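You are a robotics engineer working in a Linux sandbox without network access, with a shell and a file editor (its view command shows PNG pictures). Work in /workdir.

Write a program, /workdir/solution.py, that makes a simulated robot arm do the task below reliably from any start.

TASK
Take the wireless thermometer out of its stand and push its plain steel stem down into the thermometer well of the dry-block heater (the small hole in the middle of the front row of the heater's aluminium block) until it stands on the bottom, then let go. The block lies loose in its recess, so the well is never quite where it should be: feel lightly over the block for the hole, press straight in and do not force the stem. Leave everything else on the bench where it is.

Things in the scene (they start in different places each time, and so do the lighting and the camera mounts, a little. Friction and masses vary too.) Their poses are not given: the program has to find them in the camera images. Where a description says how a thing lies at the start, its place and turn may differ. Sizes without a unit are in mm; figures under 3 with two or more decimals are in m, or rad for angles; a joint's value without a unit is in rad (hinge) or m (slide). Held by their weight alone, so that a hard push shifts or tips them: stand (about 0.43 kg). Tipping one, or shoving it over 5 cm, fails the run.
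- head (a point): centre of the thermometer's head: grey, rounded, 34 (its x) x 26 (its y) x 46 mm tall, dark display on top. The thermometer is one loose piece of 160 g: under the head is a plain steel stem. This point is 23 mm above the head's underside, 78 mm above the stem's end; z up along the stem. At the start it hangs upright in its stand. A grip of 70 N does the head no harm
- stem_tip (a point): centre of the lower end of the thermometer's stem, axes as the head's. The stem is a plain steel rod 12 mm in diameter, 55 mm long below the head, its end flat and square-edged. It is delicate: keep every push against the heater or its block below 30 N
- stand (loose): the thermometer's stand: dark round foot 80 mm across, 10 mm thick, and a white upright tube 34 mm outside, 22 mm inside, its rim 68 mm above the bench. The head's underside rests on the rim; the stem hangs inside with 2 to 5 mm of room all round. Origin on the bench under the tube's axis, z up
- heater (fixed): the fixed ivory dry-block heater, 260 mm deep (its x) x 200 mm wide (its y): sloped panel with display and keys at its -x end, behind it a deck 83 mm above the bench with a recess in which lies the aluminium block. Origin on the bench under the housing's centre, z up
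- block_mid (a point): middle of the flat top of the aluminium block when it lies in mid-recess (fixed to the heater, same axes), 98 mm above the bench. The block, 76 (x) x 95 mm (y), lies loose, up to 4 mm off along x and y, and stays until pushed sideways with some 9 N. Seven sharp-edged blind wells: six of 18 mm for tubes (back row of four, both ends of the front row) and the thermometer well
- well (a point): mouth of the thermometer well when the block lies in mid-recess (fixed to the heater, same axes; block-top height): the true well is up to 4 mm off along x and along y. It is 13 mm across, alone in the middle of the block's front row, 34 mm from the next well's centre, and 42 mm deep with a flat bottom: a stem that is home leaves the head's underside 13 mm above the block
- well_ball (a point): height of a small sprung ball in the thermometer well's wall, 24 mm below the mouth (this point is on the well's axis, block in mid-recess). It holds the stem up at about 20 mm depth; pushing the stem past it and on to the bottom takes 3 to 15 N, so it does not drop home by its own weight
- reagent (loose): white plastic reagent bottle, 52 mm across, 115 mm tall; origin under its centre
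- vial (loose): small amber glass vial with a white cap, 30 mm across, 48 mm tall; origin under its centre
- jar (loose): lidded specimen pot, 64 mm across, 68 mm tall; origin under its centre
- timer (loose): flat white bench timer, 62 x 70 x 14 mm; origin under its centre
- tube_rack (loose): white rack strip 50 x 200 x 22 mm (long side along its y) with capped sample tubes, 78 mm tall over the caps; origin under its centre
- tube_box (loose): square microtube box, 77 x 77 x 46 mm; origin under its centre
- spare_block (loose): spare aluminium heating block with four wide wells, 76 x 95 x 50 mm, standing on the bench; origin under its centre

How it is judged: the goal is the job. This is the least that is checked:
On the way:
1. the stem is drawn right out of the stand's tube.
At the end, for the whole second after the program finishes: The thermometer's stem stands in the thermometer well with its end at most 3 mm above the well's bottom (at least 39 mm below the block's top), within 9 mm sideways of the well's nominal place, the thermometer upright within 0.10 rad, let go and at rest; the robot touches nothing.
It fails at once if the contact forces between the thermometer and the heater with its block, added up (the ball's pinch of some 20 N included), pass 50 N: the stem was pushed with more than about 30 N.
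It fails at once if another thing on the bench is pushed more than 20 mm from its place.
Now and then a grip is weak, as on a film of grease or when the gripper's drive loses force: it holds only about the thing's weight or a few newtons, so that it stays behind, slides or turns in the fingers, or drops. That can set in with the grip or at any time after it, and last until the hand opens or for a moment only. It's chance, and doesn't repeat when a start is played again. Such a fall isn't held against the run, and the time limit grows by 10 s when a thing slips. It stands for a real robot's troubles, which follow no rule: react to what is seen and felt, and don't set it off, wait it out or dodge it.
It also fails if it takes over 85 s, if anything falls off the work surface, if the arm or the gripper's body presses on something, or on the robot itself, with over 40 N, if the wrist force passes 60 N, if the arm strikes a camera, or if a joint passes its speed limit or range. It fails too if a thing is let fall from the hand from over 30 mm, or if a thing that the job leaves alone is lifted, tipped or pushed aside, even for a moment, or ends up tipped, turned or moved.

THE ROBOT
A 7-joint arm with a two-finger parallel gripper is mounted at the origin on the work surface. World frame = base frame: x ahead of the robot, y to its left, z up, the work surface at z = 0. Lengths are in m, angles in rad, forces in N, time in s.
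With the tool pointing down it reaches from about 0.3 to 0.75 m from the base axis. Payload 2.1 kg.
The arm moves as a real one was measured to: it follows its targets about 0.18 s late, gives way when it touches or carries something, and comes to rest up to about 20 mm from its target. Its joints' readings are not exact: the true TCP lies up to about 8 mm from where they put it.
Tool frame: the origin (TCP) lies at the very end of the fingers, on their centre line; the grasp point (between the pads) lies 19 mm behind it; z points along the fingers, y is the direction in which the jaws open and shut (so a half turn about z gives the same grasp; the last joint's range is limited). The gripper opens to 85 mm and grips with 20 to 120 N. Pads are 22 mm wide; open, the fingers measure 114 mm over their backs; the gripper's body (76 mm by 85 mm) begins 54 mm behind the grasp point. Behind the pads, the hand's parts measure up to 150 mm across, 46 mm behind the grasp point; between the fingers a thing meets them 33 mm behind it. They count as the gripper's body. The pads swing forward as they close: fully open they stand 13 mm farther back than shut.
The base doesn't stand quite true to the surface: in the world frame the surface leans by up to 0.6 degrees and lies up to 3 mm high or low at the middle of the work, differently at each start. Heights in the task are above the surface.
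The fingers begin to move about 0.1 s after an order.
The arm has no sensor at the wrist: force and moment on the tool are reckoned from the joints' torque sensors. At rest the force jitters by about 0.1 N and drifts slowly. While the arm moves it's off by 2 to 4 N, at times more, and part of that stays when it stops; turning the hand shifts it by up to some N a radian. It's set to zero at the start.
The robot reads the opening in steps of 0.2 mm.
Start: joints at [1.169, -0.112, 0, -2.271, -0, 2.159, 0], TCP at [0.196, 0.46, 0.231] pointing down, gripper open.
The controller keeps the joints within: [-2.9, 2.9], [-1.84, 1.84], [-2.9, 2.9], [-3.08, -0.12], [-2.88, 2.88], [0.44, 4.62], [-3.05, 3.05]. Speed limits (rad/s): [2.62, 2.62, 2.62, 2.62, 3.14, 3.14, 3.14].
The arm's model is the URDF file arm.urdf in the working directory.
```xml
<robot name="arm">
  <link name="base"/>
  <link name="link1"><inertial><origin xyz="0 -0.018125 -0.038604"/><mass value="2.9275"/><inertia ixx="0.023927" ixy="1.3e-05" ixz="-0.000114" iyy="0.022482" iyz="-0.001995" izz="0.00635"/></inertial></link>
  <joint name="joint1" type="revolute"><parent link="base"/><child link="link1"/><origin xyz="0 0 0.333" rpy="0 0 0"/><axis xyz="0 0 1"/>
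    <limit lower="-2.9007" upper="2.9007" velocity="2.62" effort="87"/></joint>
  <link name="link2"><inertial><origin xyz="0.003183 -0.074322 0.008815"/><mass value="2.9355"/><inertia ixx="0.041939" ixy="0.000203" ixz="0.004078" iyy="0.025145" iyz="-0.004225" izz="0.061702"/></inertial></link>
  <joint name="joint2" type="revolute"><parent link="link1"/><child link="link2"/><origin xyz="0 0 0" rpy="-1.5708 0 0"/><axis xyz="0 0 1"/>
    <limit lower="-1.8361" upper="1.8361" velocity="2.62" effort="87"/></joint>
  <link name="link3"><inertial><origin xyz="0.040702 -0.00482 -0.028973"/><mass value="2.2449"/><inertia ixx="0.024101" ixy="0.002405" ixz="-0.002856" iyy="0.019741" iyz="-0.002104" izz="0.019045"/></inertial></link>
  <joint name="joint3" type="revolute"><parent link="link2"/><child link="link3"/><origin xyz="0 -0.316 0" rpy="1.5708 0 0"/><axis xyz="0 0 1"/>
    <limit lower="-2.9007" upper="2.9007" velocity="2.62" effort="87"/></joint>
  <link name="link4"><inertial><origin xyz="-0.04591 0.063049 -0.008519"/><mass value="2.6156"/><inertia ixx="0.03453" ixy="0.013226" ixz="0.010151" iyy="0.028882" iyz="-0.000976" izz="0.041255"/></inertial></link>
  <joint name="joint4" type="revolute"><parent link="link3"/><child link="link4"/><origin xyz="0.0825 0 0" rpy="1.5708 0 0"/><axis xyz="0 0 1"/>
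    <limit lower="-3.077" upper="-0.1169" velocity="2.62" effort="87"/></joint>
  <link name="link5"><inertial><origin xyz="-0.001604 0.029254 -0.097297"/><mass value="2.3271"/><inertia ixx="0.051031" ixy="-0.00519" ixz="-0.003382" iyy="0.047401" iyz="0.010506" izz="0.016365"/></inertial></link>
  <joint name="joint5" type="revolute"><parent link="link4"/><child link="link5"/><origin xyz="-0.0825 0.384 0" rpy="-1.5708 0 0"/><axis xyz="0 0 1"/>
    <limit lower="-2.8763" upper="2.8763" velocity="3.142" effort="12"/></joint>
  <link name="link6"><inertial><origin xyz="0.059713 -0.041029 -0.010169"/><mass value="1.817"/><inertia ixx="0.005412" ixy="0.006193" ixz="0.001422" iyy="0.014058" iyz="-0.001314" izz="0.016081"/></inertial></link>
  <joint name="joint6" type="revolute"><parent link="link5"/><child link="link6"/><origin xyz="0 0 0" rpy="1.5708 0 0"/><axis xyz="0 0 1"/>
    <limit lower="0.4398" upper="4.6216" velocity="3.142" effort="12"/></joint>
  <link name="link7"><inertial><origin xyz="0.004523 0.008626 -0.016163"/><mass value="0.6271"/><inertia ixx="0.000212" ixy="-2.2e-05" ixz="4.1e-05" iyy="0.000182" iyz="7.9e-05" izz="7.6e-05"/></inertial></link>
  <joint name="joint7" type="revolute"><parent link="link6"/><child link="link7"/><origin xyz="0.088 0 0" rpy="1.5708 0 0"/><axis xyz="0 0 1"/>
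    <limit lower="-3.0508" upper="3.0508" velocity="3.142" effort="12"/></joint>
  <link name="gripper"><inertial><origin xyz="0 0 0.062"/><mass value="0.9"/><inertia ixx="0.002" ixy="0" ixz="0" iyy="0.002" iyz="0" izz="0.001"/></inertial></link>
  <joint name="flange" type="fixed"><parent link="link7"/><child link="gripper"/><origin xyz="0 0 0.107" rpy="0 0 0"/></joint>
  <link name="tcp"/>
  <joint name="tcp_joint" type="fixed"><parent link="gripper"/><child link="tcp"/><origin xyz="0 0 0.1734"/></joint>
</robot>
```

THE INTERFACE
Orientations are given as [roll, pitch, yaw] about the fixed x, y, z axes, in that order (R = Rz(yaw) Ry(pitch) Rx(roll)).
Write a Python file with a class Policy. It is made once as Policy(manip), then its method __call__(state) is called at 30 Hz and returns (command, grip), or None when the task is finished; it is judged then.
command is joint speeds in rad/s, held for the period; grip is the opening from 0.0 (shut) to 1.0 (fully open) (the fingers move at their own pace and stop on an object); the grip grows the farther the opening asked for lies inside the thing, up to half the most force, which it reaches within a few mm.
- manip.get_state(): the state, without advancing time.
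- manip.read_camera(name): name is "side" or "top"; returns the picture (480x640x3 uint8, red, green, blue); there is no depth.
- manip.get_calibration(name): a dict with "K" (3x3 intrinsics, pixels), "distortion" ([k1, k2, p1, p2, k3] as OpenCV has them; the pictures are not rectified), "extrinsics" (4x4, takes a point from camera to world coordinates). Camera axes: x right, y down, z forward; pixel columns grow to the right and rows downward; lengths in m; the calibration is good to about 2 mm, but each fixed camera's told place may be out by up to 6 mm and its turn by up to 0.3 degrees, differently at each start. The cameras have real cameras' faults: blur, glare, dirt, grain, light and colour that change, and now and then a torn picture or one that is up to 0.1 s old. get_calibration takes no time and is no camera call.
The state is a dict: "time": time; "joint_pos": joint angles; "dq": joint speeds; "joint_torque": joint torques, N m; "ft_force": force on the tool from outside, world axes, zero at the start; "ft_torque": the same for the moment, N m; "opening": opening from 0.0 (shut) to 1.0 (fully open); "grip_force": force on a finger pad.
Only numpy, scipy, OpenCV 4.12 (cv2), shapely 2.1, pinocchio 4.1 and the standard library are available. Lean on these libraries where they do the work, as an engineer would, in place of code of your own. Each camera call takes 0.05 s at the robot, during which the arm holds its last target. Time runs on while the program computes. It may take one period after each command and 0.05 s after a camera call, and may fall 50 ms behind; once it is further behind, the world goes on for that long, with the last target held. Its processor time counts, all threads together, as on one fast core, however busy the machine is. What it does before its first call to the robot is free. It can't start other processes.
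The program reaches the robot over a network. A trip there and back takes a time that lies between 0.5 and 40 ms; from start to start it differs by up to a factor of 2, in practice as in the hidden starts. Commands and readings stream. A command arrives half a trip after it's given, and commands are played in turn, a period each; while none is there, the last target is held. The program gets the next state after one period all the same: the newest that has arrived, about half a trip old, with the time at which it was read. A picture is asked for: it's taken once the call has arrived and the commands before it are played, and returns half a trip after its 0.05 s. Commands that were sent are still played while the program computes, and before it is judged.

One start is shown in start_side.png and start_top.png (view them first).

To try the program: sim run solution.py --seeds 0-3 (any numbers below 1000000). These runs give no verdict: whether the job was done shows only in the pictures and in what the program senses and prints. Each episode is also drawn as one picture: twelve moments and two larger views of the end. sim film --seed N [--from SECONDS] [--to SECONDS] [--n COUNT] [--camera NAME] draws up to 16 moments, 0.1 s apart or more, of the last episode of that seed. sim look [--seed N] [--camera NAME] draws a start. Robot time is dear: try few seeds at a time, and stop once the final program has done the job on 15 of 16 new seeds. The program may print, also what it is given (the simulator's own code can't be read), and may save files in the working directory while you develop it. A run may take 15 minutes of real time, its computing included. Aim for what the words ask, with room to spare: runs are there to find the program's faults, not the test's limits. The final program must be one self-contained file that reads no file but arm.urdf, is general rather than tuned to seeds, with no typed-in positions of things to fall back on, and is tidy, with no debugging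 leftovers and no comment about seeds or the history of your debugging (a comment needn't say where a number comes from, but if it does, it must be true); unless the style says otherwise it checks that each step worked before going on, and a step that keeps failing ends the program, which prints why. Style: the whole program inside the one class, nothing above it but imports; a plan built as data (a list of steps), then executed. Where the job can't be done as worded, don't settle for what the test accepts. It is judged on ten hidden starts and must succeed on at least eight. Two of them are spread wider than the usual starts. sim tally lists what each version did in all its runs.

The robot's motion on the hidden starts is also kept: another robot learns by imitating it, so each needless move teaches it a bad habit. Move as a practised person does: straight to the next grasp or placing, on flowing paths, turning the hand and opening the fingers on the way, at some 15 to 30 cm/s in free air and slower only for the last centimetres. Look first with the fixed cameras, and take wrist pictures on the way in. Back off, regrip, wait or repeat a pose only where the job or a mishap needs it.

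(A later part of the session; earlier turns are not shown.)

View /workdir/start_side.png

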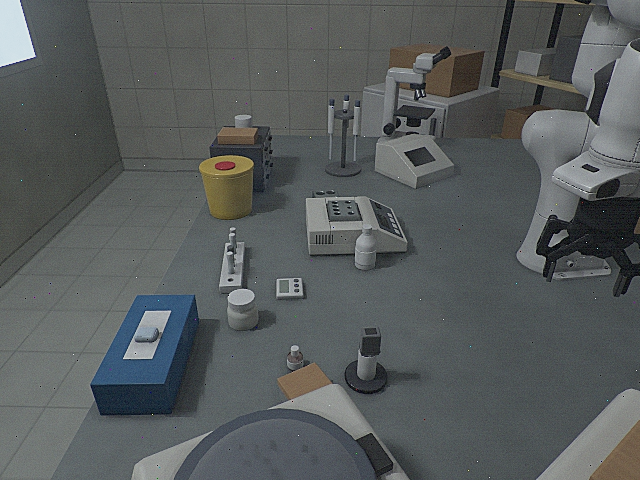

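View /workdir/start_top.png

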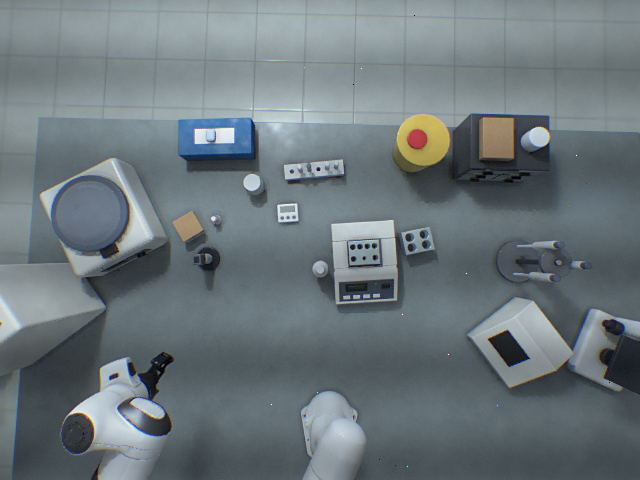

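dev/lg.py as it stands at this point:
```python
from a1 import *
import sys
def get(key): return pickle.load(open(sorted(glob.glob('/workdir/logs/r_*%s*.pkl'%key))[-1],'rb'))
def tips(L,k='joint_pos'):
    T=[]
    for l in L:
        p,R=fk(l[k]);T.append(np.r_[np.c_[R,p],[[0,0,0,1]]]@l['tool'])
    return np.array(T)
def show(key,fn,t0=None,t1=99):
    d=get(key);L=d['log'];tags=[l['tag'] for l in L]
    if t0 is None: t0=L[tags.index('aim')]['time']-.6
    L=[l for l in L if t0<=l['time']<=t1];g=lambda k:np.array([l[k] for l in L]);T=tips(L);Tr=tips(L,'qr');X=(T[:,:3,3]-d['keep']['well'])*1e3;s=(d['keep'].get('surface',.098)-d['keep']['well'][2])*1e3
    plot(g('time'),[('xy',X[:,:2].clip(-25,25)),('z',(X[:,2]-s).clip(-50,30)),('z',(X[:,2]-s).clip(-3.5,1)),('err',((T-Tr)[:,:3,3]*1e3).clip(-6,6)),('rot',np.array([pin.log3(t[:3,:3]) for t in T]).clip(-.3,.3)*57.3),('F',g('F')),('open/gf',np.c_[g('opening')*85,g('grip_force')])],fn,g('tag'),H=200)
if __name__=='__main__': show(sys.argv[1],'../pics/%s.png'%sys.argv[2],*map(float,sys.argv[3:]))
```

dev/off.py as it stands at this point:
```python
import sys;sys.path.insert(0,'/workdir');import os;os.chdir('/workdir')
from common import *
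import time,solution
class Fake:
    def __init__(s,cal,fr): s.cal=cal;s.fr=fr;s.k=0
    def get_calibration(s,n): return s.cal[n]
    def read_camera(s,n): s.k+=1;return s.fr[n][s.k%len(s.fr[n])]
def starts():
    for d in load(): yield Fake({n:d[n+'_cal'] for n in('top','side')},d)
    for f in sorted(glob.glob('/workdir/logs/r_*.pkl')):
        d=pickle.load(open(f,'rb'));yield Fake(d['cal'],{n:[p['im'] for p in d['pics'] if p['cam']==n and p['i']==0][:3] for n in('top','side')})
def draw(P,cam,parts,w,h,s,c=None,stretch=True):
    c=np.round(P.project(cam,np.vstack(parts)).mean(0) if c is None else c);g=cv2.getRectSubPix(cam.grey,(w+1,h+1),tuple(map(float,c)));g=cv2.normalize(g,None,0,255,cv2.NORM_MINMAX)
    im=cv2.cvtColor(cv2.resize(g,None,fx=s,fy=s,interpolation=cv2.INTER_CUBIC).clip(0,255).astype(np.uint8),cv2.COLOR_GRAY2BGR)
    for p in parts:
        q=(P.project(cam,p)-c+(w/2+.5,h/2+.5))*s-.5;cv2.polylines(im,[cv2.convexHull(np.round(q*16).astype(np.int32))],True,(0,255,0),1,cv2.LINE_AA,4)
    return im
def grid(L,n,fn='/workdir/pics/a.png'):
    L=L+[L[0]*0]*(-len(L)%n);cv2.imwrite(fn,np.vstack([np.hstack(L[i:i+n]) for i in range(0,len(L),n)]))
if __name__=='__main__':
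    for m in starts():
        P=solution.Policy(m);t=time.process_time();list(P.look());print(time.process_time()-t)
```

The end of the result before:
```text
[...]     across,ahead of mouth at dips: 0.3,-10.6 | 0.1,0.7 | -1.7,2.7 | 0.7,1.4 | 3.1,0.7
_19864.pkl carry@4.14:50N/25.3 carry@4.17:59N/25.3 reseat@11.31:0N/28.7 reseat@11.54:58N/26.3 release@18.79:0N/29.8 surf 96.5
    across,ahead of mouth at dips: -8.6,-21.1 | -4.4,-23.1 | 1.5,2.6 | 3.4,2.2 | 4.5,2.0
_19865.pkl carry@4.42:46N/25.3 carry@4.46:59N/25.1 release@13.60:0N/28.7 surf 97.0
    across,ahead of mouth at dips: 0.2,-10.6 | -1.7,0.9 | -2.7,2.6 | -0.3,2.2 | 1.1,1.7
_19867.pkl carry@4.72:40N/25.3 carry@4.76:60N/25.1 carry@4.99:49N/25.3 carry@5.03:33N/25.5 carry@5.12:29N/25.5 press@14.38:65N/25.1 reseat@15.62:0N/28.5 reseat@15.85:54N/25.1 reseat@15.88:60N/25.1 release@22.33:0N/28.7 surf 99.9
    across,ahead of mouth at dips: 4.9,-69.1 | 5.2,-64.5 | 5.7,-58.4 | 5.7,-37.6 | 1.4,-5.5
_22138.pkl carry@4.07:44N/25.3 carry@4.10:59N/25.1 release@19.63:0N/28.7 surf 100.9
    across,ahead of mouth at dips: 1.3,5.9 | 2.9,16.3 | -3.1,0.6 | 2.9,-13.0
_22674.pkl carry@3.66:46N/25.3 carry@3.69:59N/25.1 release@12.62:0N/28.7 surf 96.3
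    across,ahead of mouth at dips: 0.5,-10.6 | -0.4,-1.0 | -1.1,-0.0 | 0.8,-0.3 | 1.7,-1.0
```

```bash
cd /workdir/dev; python3 lg.py 19861 a 4; python3 lg.py 19864 b 4; python3 lg.py 19867 c 4;python3 lg.py 22138 d; cat > o5.py <<'E'
from off import *
from lg import *
class P2(solution.Policy):
    def fit(s,cams,drawing,guess,*a,**k):
        v=super().fit(cams,drawing,guess,*a,**k);s.last=(guess,v,drawing(cams[0],v));return v
A=[]
for key in sys.argv[1:]:
    d=get(key);L=d['log']
    fr={n:[p['im'] for p in d['pics'] if p['cam']==n and p['i']==0][:3] for n in('top','side')};m=Fake(d['cal'],fr);P=P2(m);P.sense(L[0]);list(P.look())
    S=[p for p in d['pics'] if p['step']=='aim']
    for a,b in zip(S[::2],S[1::2]):
        m.fr['side']=[a['im'],b['im']];P.shoot(P.side,2);P.tool=pin.SE3(b['tool']);P.sense(b['st']);P.halves=P.HEAD_HALVES if P.gap()<.03 else P.HEAD_HALVES[::-1];H,T=P.find_in_hand();sh=P.tool.inverse()*H.inverse()*T
        print(key,'%.1f'%b['st']['time'],P.last[0],P.last[1].round(2),'inhand',(sh.translation*1e3).round(1),'err',((T.translation-P.tip)*1e3).round(1))
        c=P.project(P.side,P.tip+(0,0,.05));A.append(np.hstack([draw(P,P.side,[],30,76,6,c),draw(P,P.side,P.last[2]+[P.disc(.0065,0)+P.well_by_side],30,76,6,c)]))
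grid(A,4,'/workdir/pics/e.png')
E
python3 o5.py 19861 19864 19867 22138 19865 22674
```

View /workdir/pics/a.png

View /workdir/pics/b.png

View /workdir/pics/c.png

View /workdir/pics/d.png

View /workdir/pics/e.png

```text
19861 7.6 [ 0.  0. -2.  1.  0.] [-0.23 -0.19 -2.29  0.68  0.  ] inhand [ 4.8  1.1 -2.2] err [ 0.6 -1.6  2.9]
19864 7.2 [ 0.  0. -2.  0.  0.] [-0.06  0.4  -1.14 -0.51 -0.02] inhand [ 4.9 -0.5  2.2] err [ 4.7  2.  -3.5]
19864 12.8 [ 0.      0.     -5.      2.      0.0698] [ 0.41  0.98 -5.12  2.42  0.07] inhand [ 9.3  2.  -4.2] err [ 8.1  5.1 -8.2]
19867 8.0 [ 0.  0. -1. 11.  0.] [ 0.51 -1.14 -0.52 10.3   0.02] inhand [ -0.6   9.6 -29.9] err [  5.8   6.2 -10. ]
19867 11.6 [ 0.  0.  2. -8.  0.] [ 0.6  -0.02  1.69 -8.85 -0.  ] inhand [-1.1 -7.4 23.1] err [  3.7 -14.   23. ]
19867 17.1 [ 0.  0. -3.  5.  0.] [-0.32  1.69 -2.92  4.07  0.02] inhand [ 4.7  2.9 -6.4] err [11.6  3.1 -4.7]
22138 6.8 [0. 0. 1. 1. 0.] [ 0.29  0.43  0.61  1.48 -0.  ] inhand [-0.6  0.7 -2.5] err [ 1.2  0.6 -1. ]
22138 10.6 [0. 0. 0. 7. 0.] [ 0.07  1.87  0.51  5.65 -0.  ] inhand [-0.9  2.6 -9. ] err [ 1.4  0.9 -1.3]
22138 15.1 [ 0.  0.  0. -2.  0.] [-0.17 -0.16 -0.17 -2.04 -0.  ] inhand [ 0.1 -1.3  4.5] err [ 3.  -3.7  6.5]
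19865 8.0 [0. 0. 1. 0. 0.] [ 0.63  1.23  1.39 -0.5  -0.  ] inhand [-1.5 -1.5  4.8] err [  4.2   6.4 -11.1]
22674 6.6 [ 0.  0. -1.  2.  0.] [-0.03 -0.75 -1.35  1.82  0.01] inhand [ 2.8  1.7 -6.2] err [ 0.4  1.  -1.8]
```

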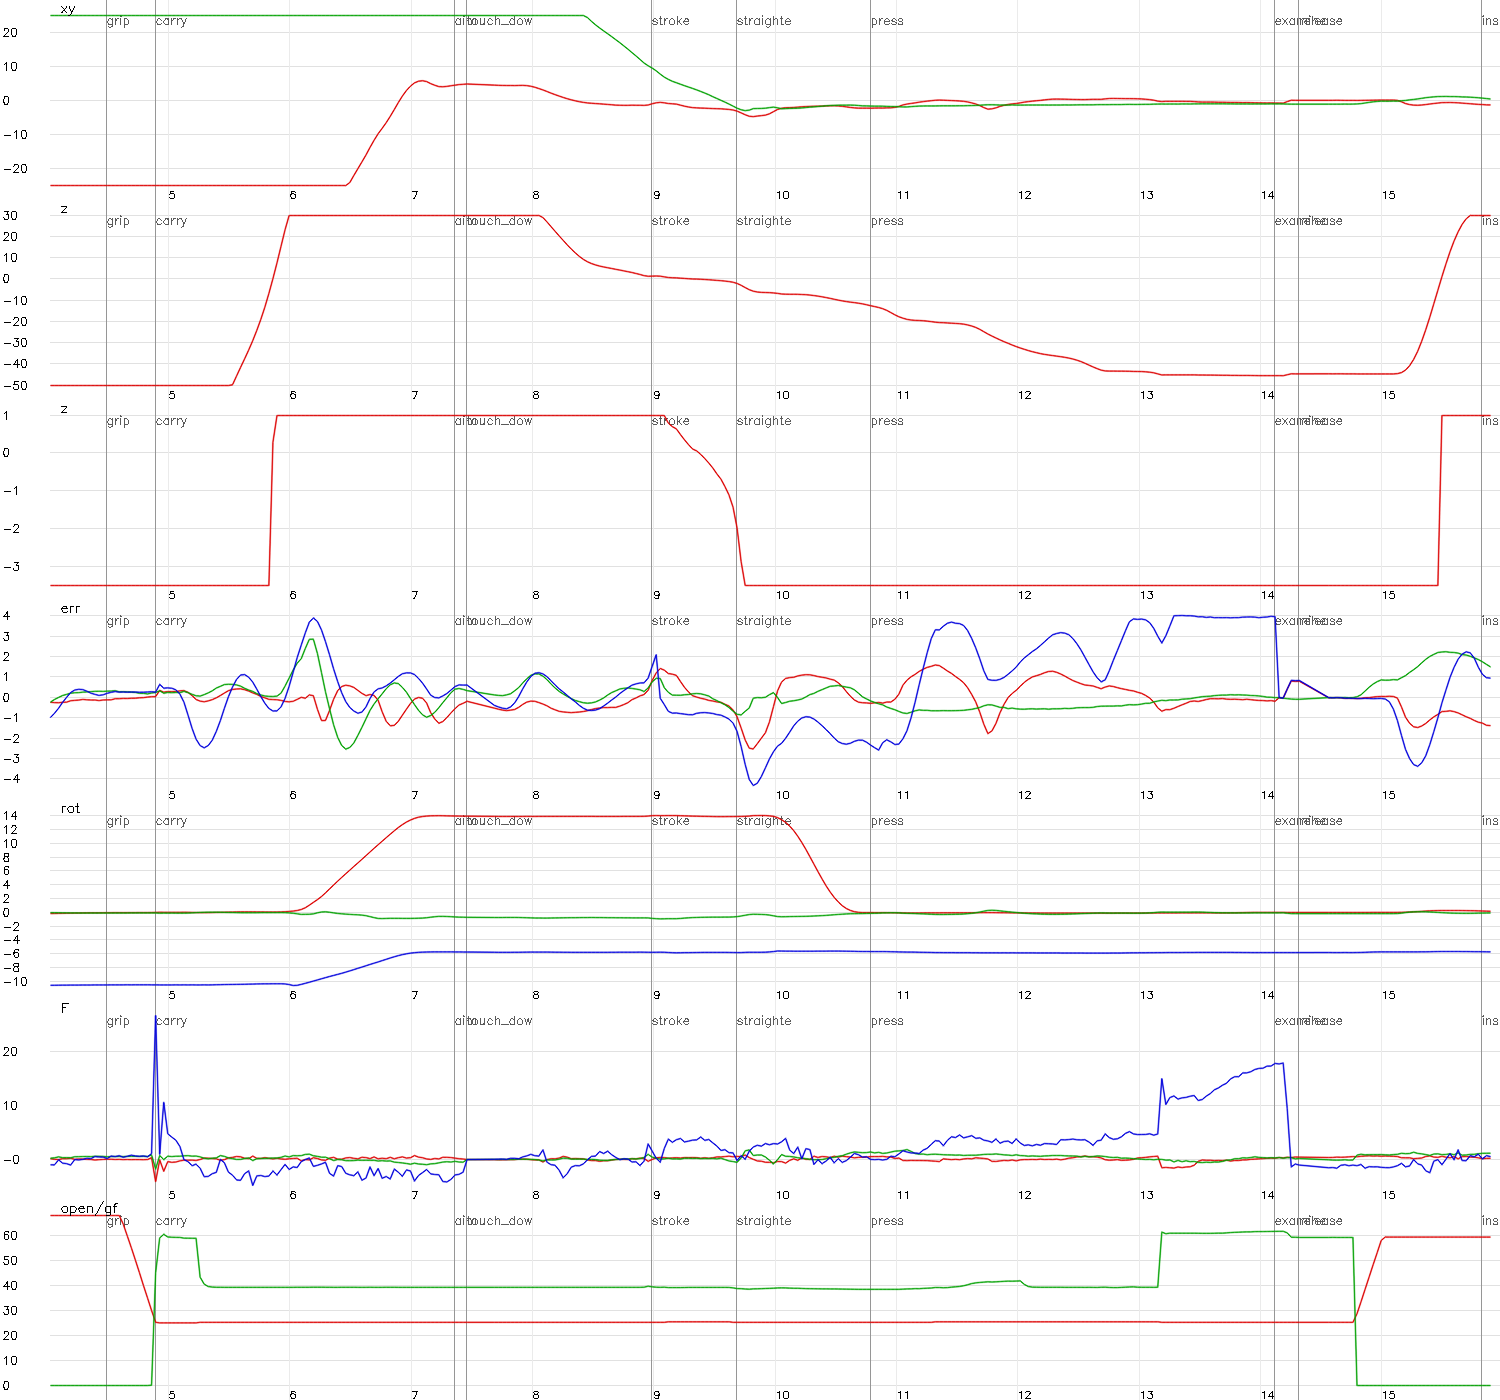

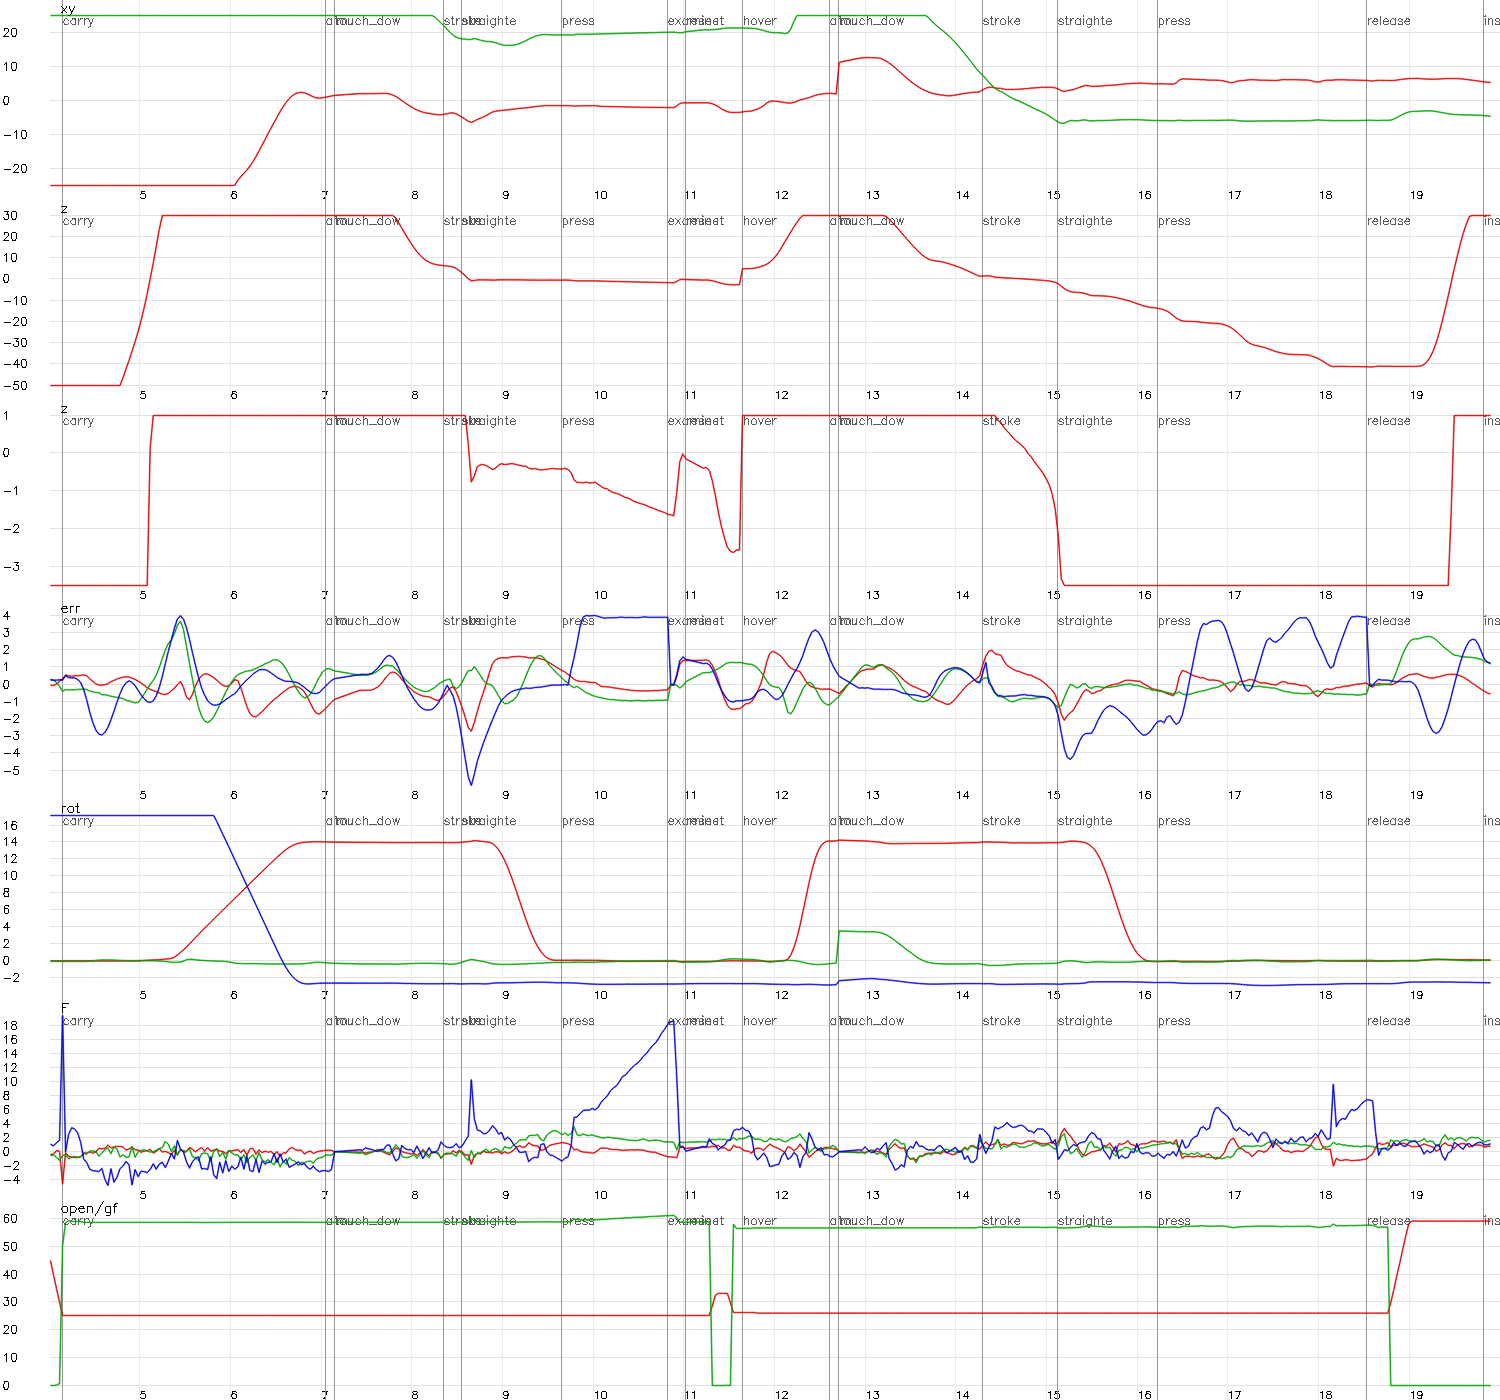

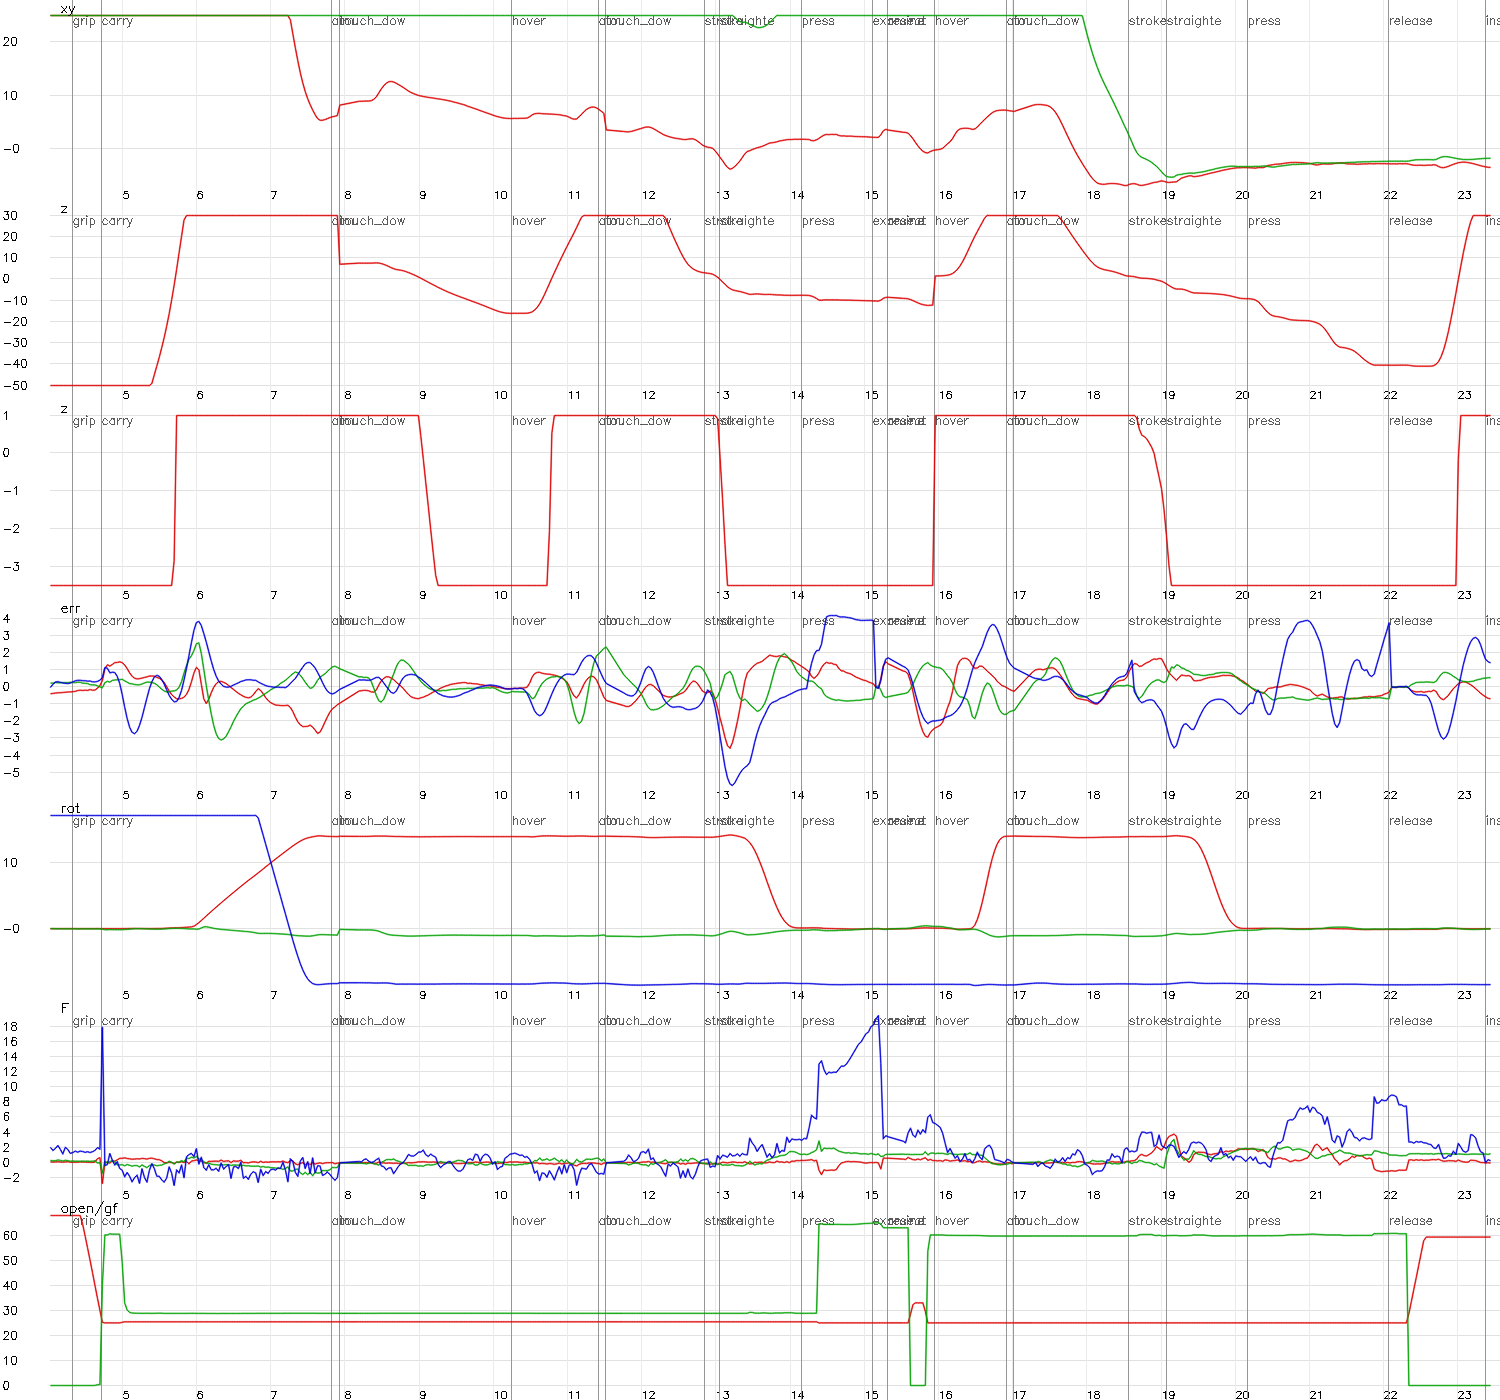

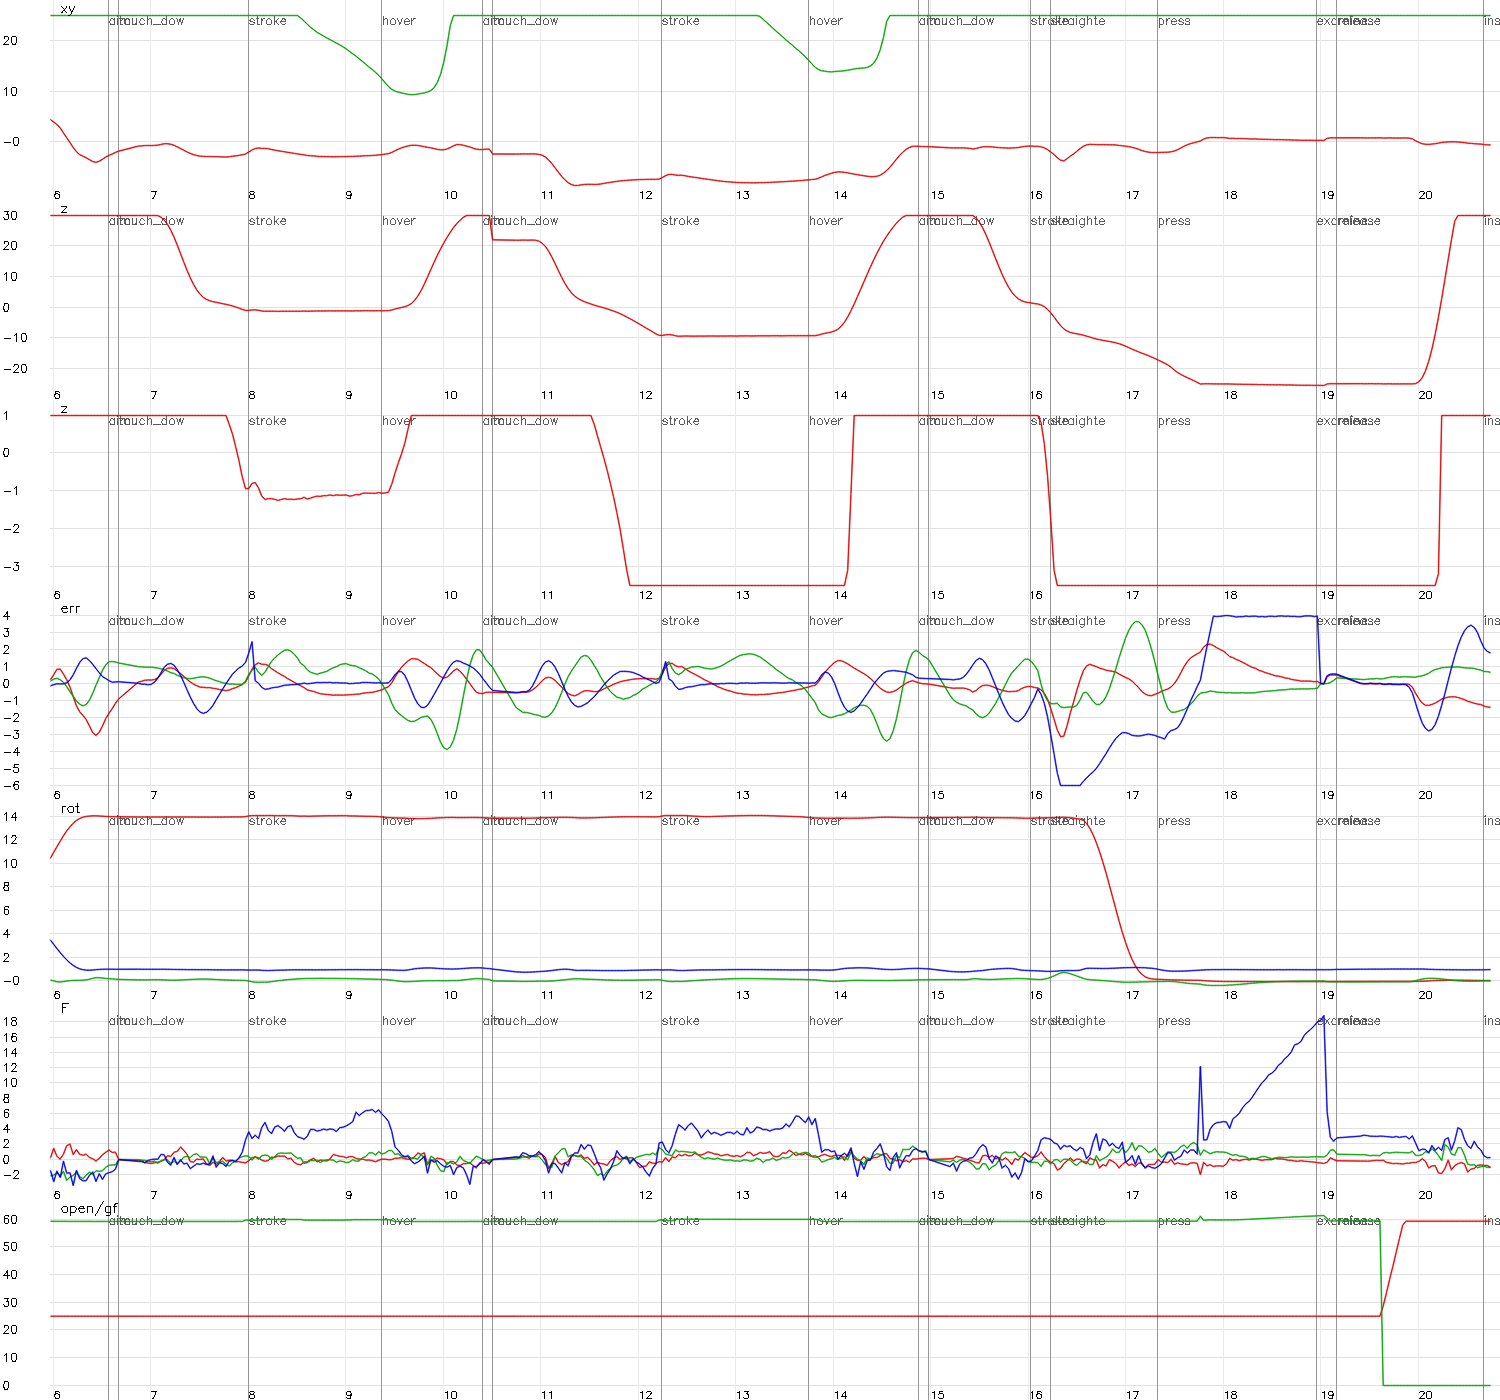

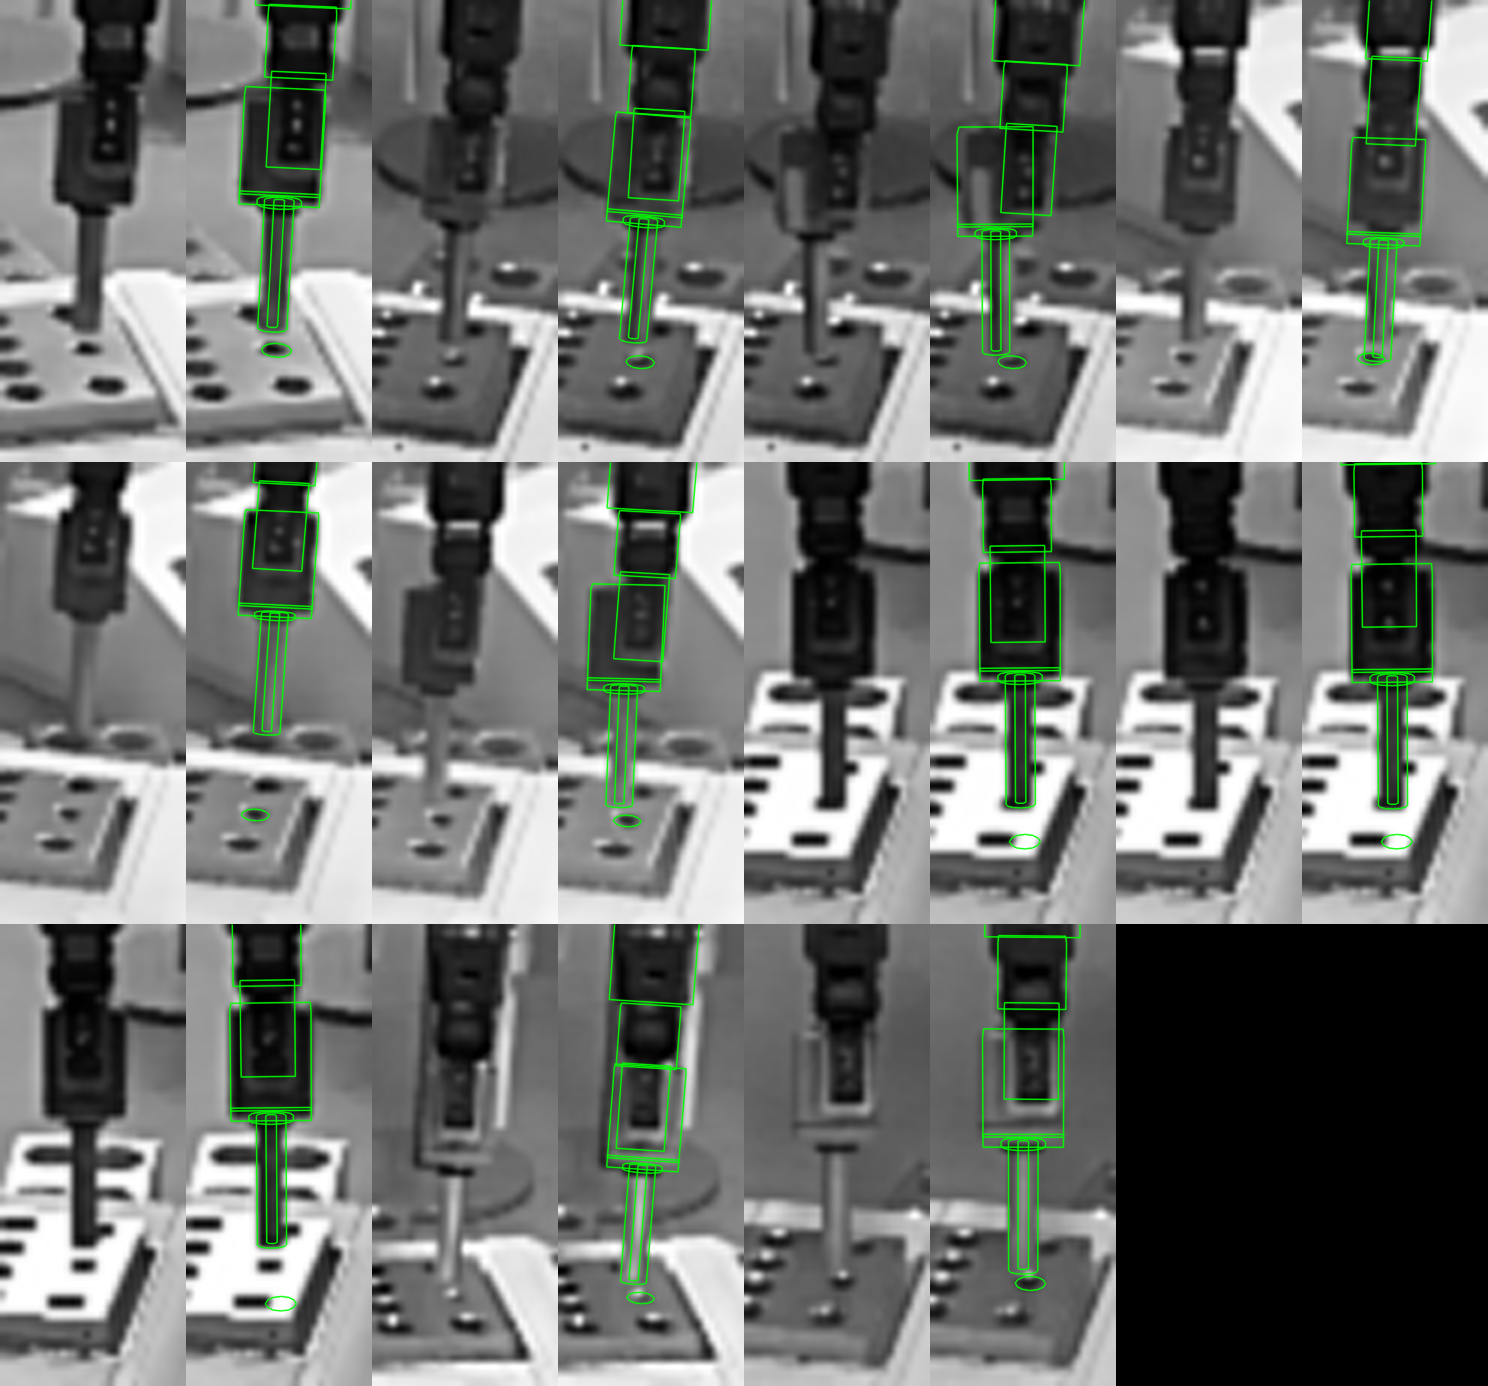

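```bash
cd /workdir/dev; cat > t3.py <<'E'
from lg import *
for f in sorted(glob.glob('/workdir/logs/r_*.pkl'))[-10:]:
    L=pickle.load(open(f,'rb'))['log'];tg=np.array([l['tag'] for l in L]);t=np.array([l['time'] for l in L]);z=tips(L)[:,2,3]*1e3;lag=z-tips(L,'qr')[:,2,3]*1e3
    r=np.r_[0,np.diff(lag)*30];j=r-np.roll(r,2);sk=np.r_[0,-np.diff(z)*30]
    for e in np.nonzero((tg[:-1]=='touch_down')&(tg[1:]!='touch_down'))[0]+1:
        b=e-1
        while tg[b]=='touch_down': b-=1
        k=np.arange(b+5,e-2);k=k[sk[k]<8]
        print(f[-10:],'free max %.1f'%(j[k].max() if len(k) else 0),'end jolt',j[e-2:e+1].round(1),'sink',sk[e-2:e+1].round(1),'z %.1f'%z[e])
E
python3 t3.py; ls ../pics | grep _12.png
```

```bash
cd /workdir; cp $(ls -t pics/film_*_12.png | head -1) pics/f.png
```

View /workdir/pics/f.png

```text
_15212.pkl free max 18.0 end jolt [-2.8  2.6  8.4] sink [16.7 10.3  3.2] z 84.5
_15212.pkl free max 16.2 end jolt [2.3 2.3 9.7] sink [13.1 12.2  3.4] z 92.2
_15212.pkl free max 21.4 end jolt [-2.3  0.3  3. ] sink [6.3 4.3 3.2] z 91.8
_15213.pkl free max 12.1 end jolt [14.8 25.2  8.6] sink [ 6.6 -4.9 -2. ] z 95.5
_15214.pkl free max 9.8 end jolt [-0.   1.8 14. ] sink [17.1 15.6  3.1] z 93.9
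_15216.pkl free max 10.4 end jolt [-1.2 12.2 19.8] sink [19.4  8.1 -0.4] z 97.6
_19861.pkl free max 6.9 end jolt [-1.6  5.6 16.7] sink [15.4  8.8 -1.4] z 99.4
_19864.pkl free max 4.1 end jolt [5.8 5.6 4. ] sink [8.5 5.6 4.1] z 102.8
_19864.pkl free max 5.4 end jolt [-0.4  3.8 22.5] sink [20.4 16.2 -2.1] z 97.9
_19865.pkl free max 3.0 end jolt [-0.2  8.9 19.2] sink [15.7  6.4 -3.5] z 98.4
_19867.pkl free max 9.6 end jolt [1.3 1.6 1. ] sink [3.8 1.6 0.2] z 83.9
_19867.pkl free max 5.5 end jolt [3.  4.2 5.8] sink [10.9  7.8  4.6] z 102.9
_19867.pkl free max 2.4 end jolt [-1.6  3.9 10.8] sink [13.2  9.   2.3] z 101.4
_22138.pkl free max 5.1 end jolt [-2.4  1.5 12.8] sink [12.7  9.4 -0.1] z 100.0
_22138.pkl free max 8.5 end jolt [-0.6  4.8 18. ] sink [19.3 14.   1.3] z 91.8
_22138.pkl free max 5.2 end jolt [7.5 5.7 4.7] sink [11.7  6.5  4.9] z 102.3
_22674.pkl free max 7.8 end jolt [-1.5  1.4 13.8] sink [18.3 16.1  4.5] z 97.7
film_26_12.png
```

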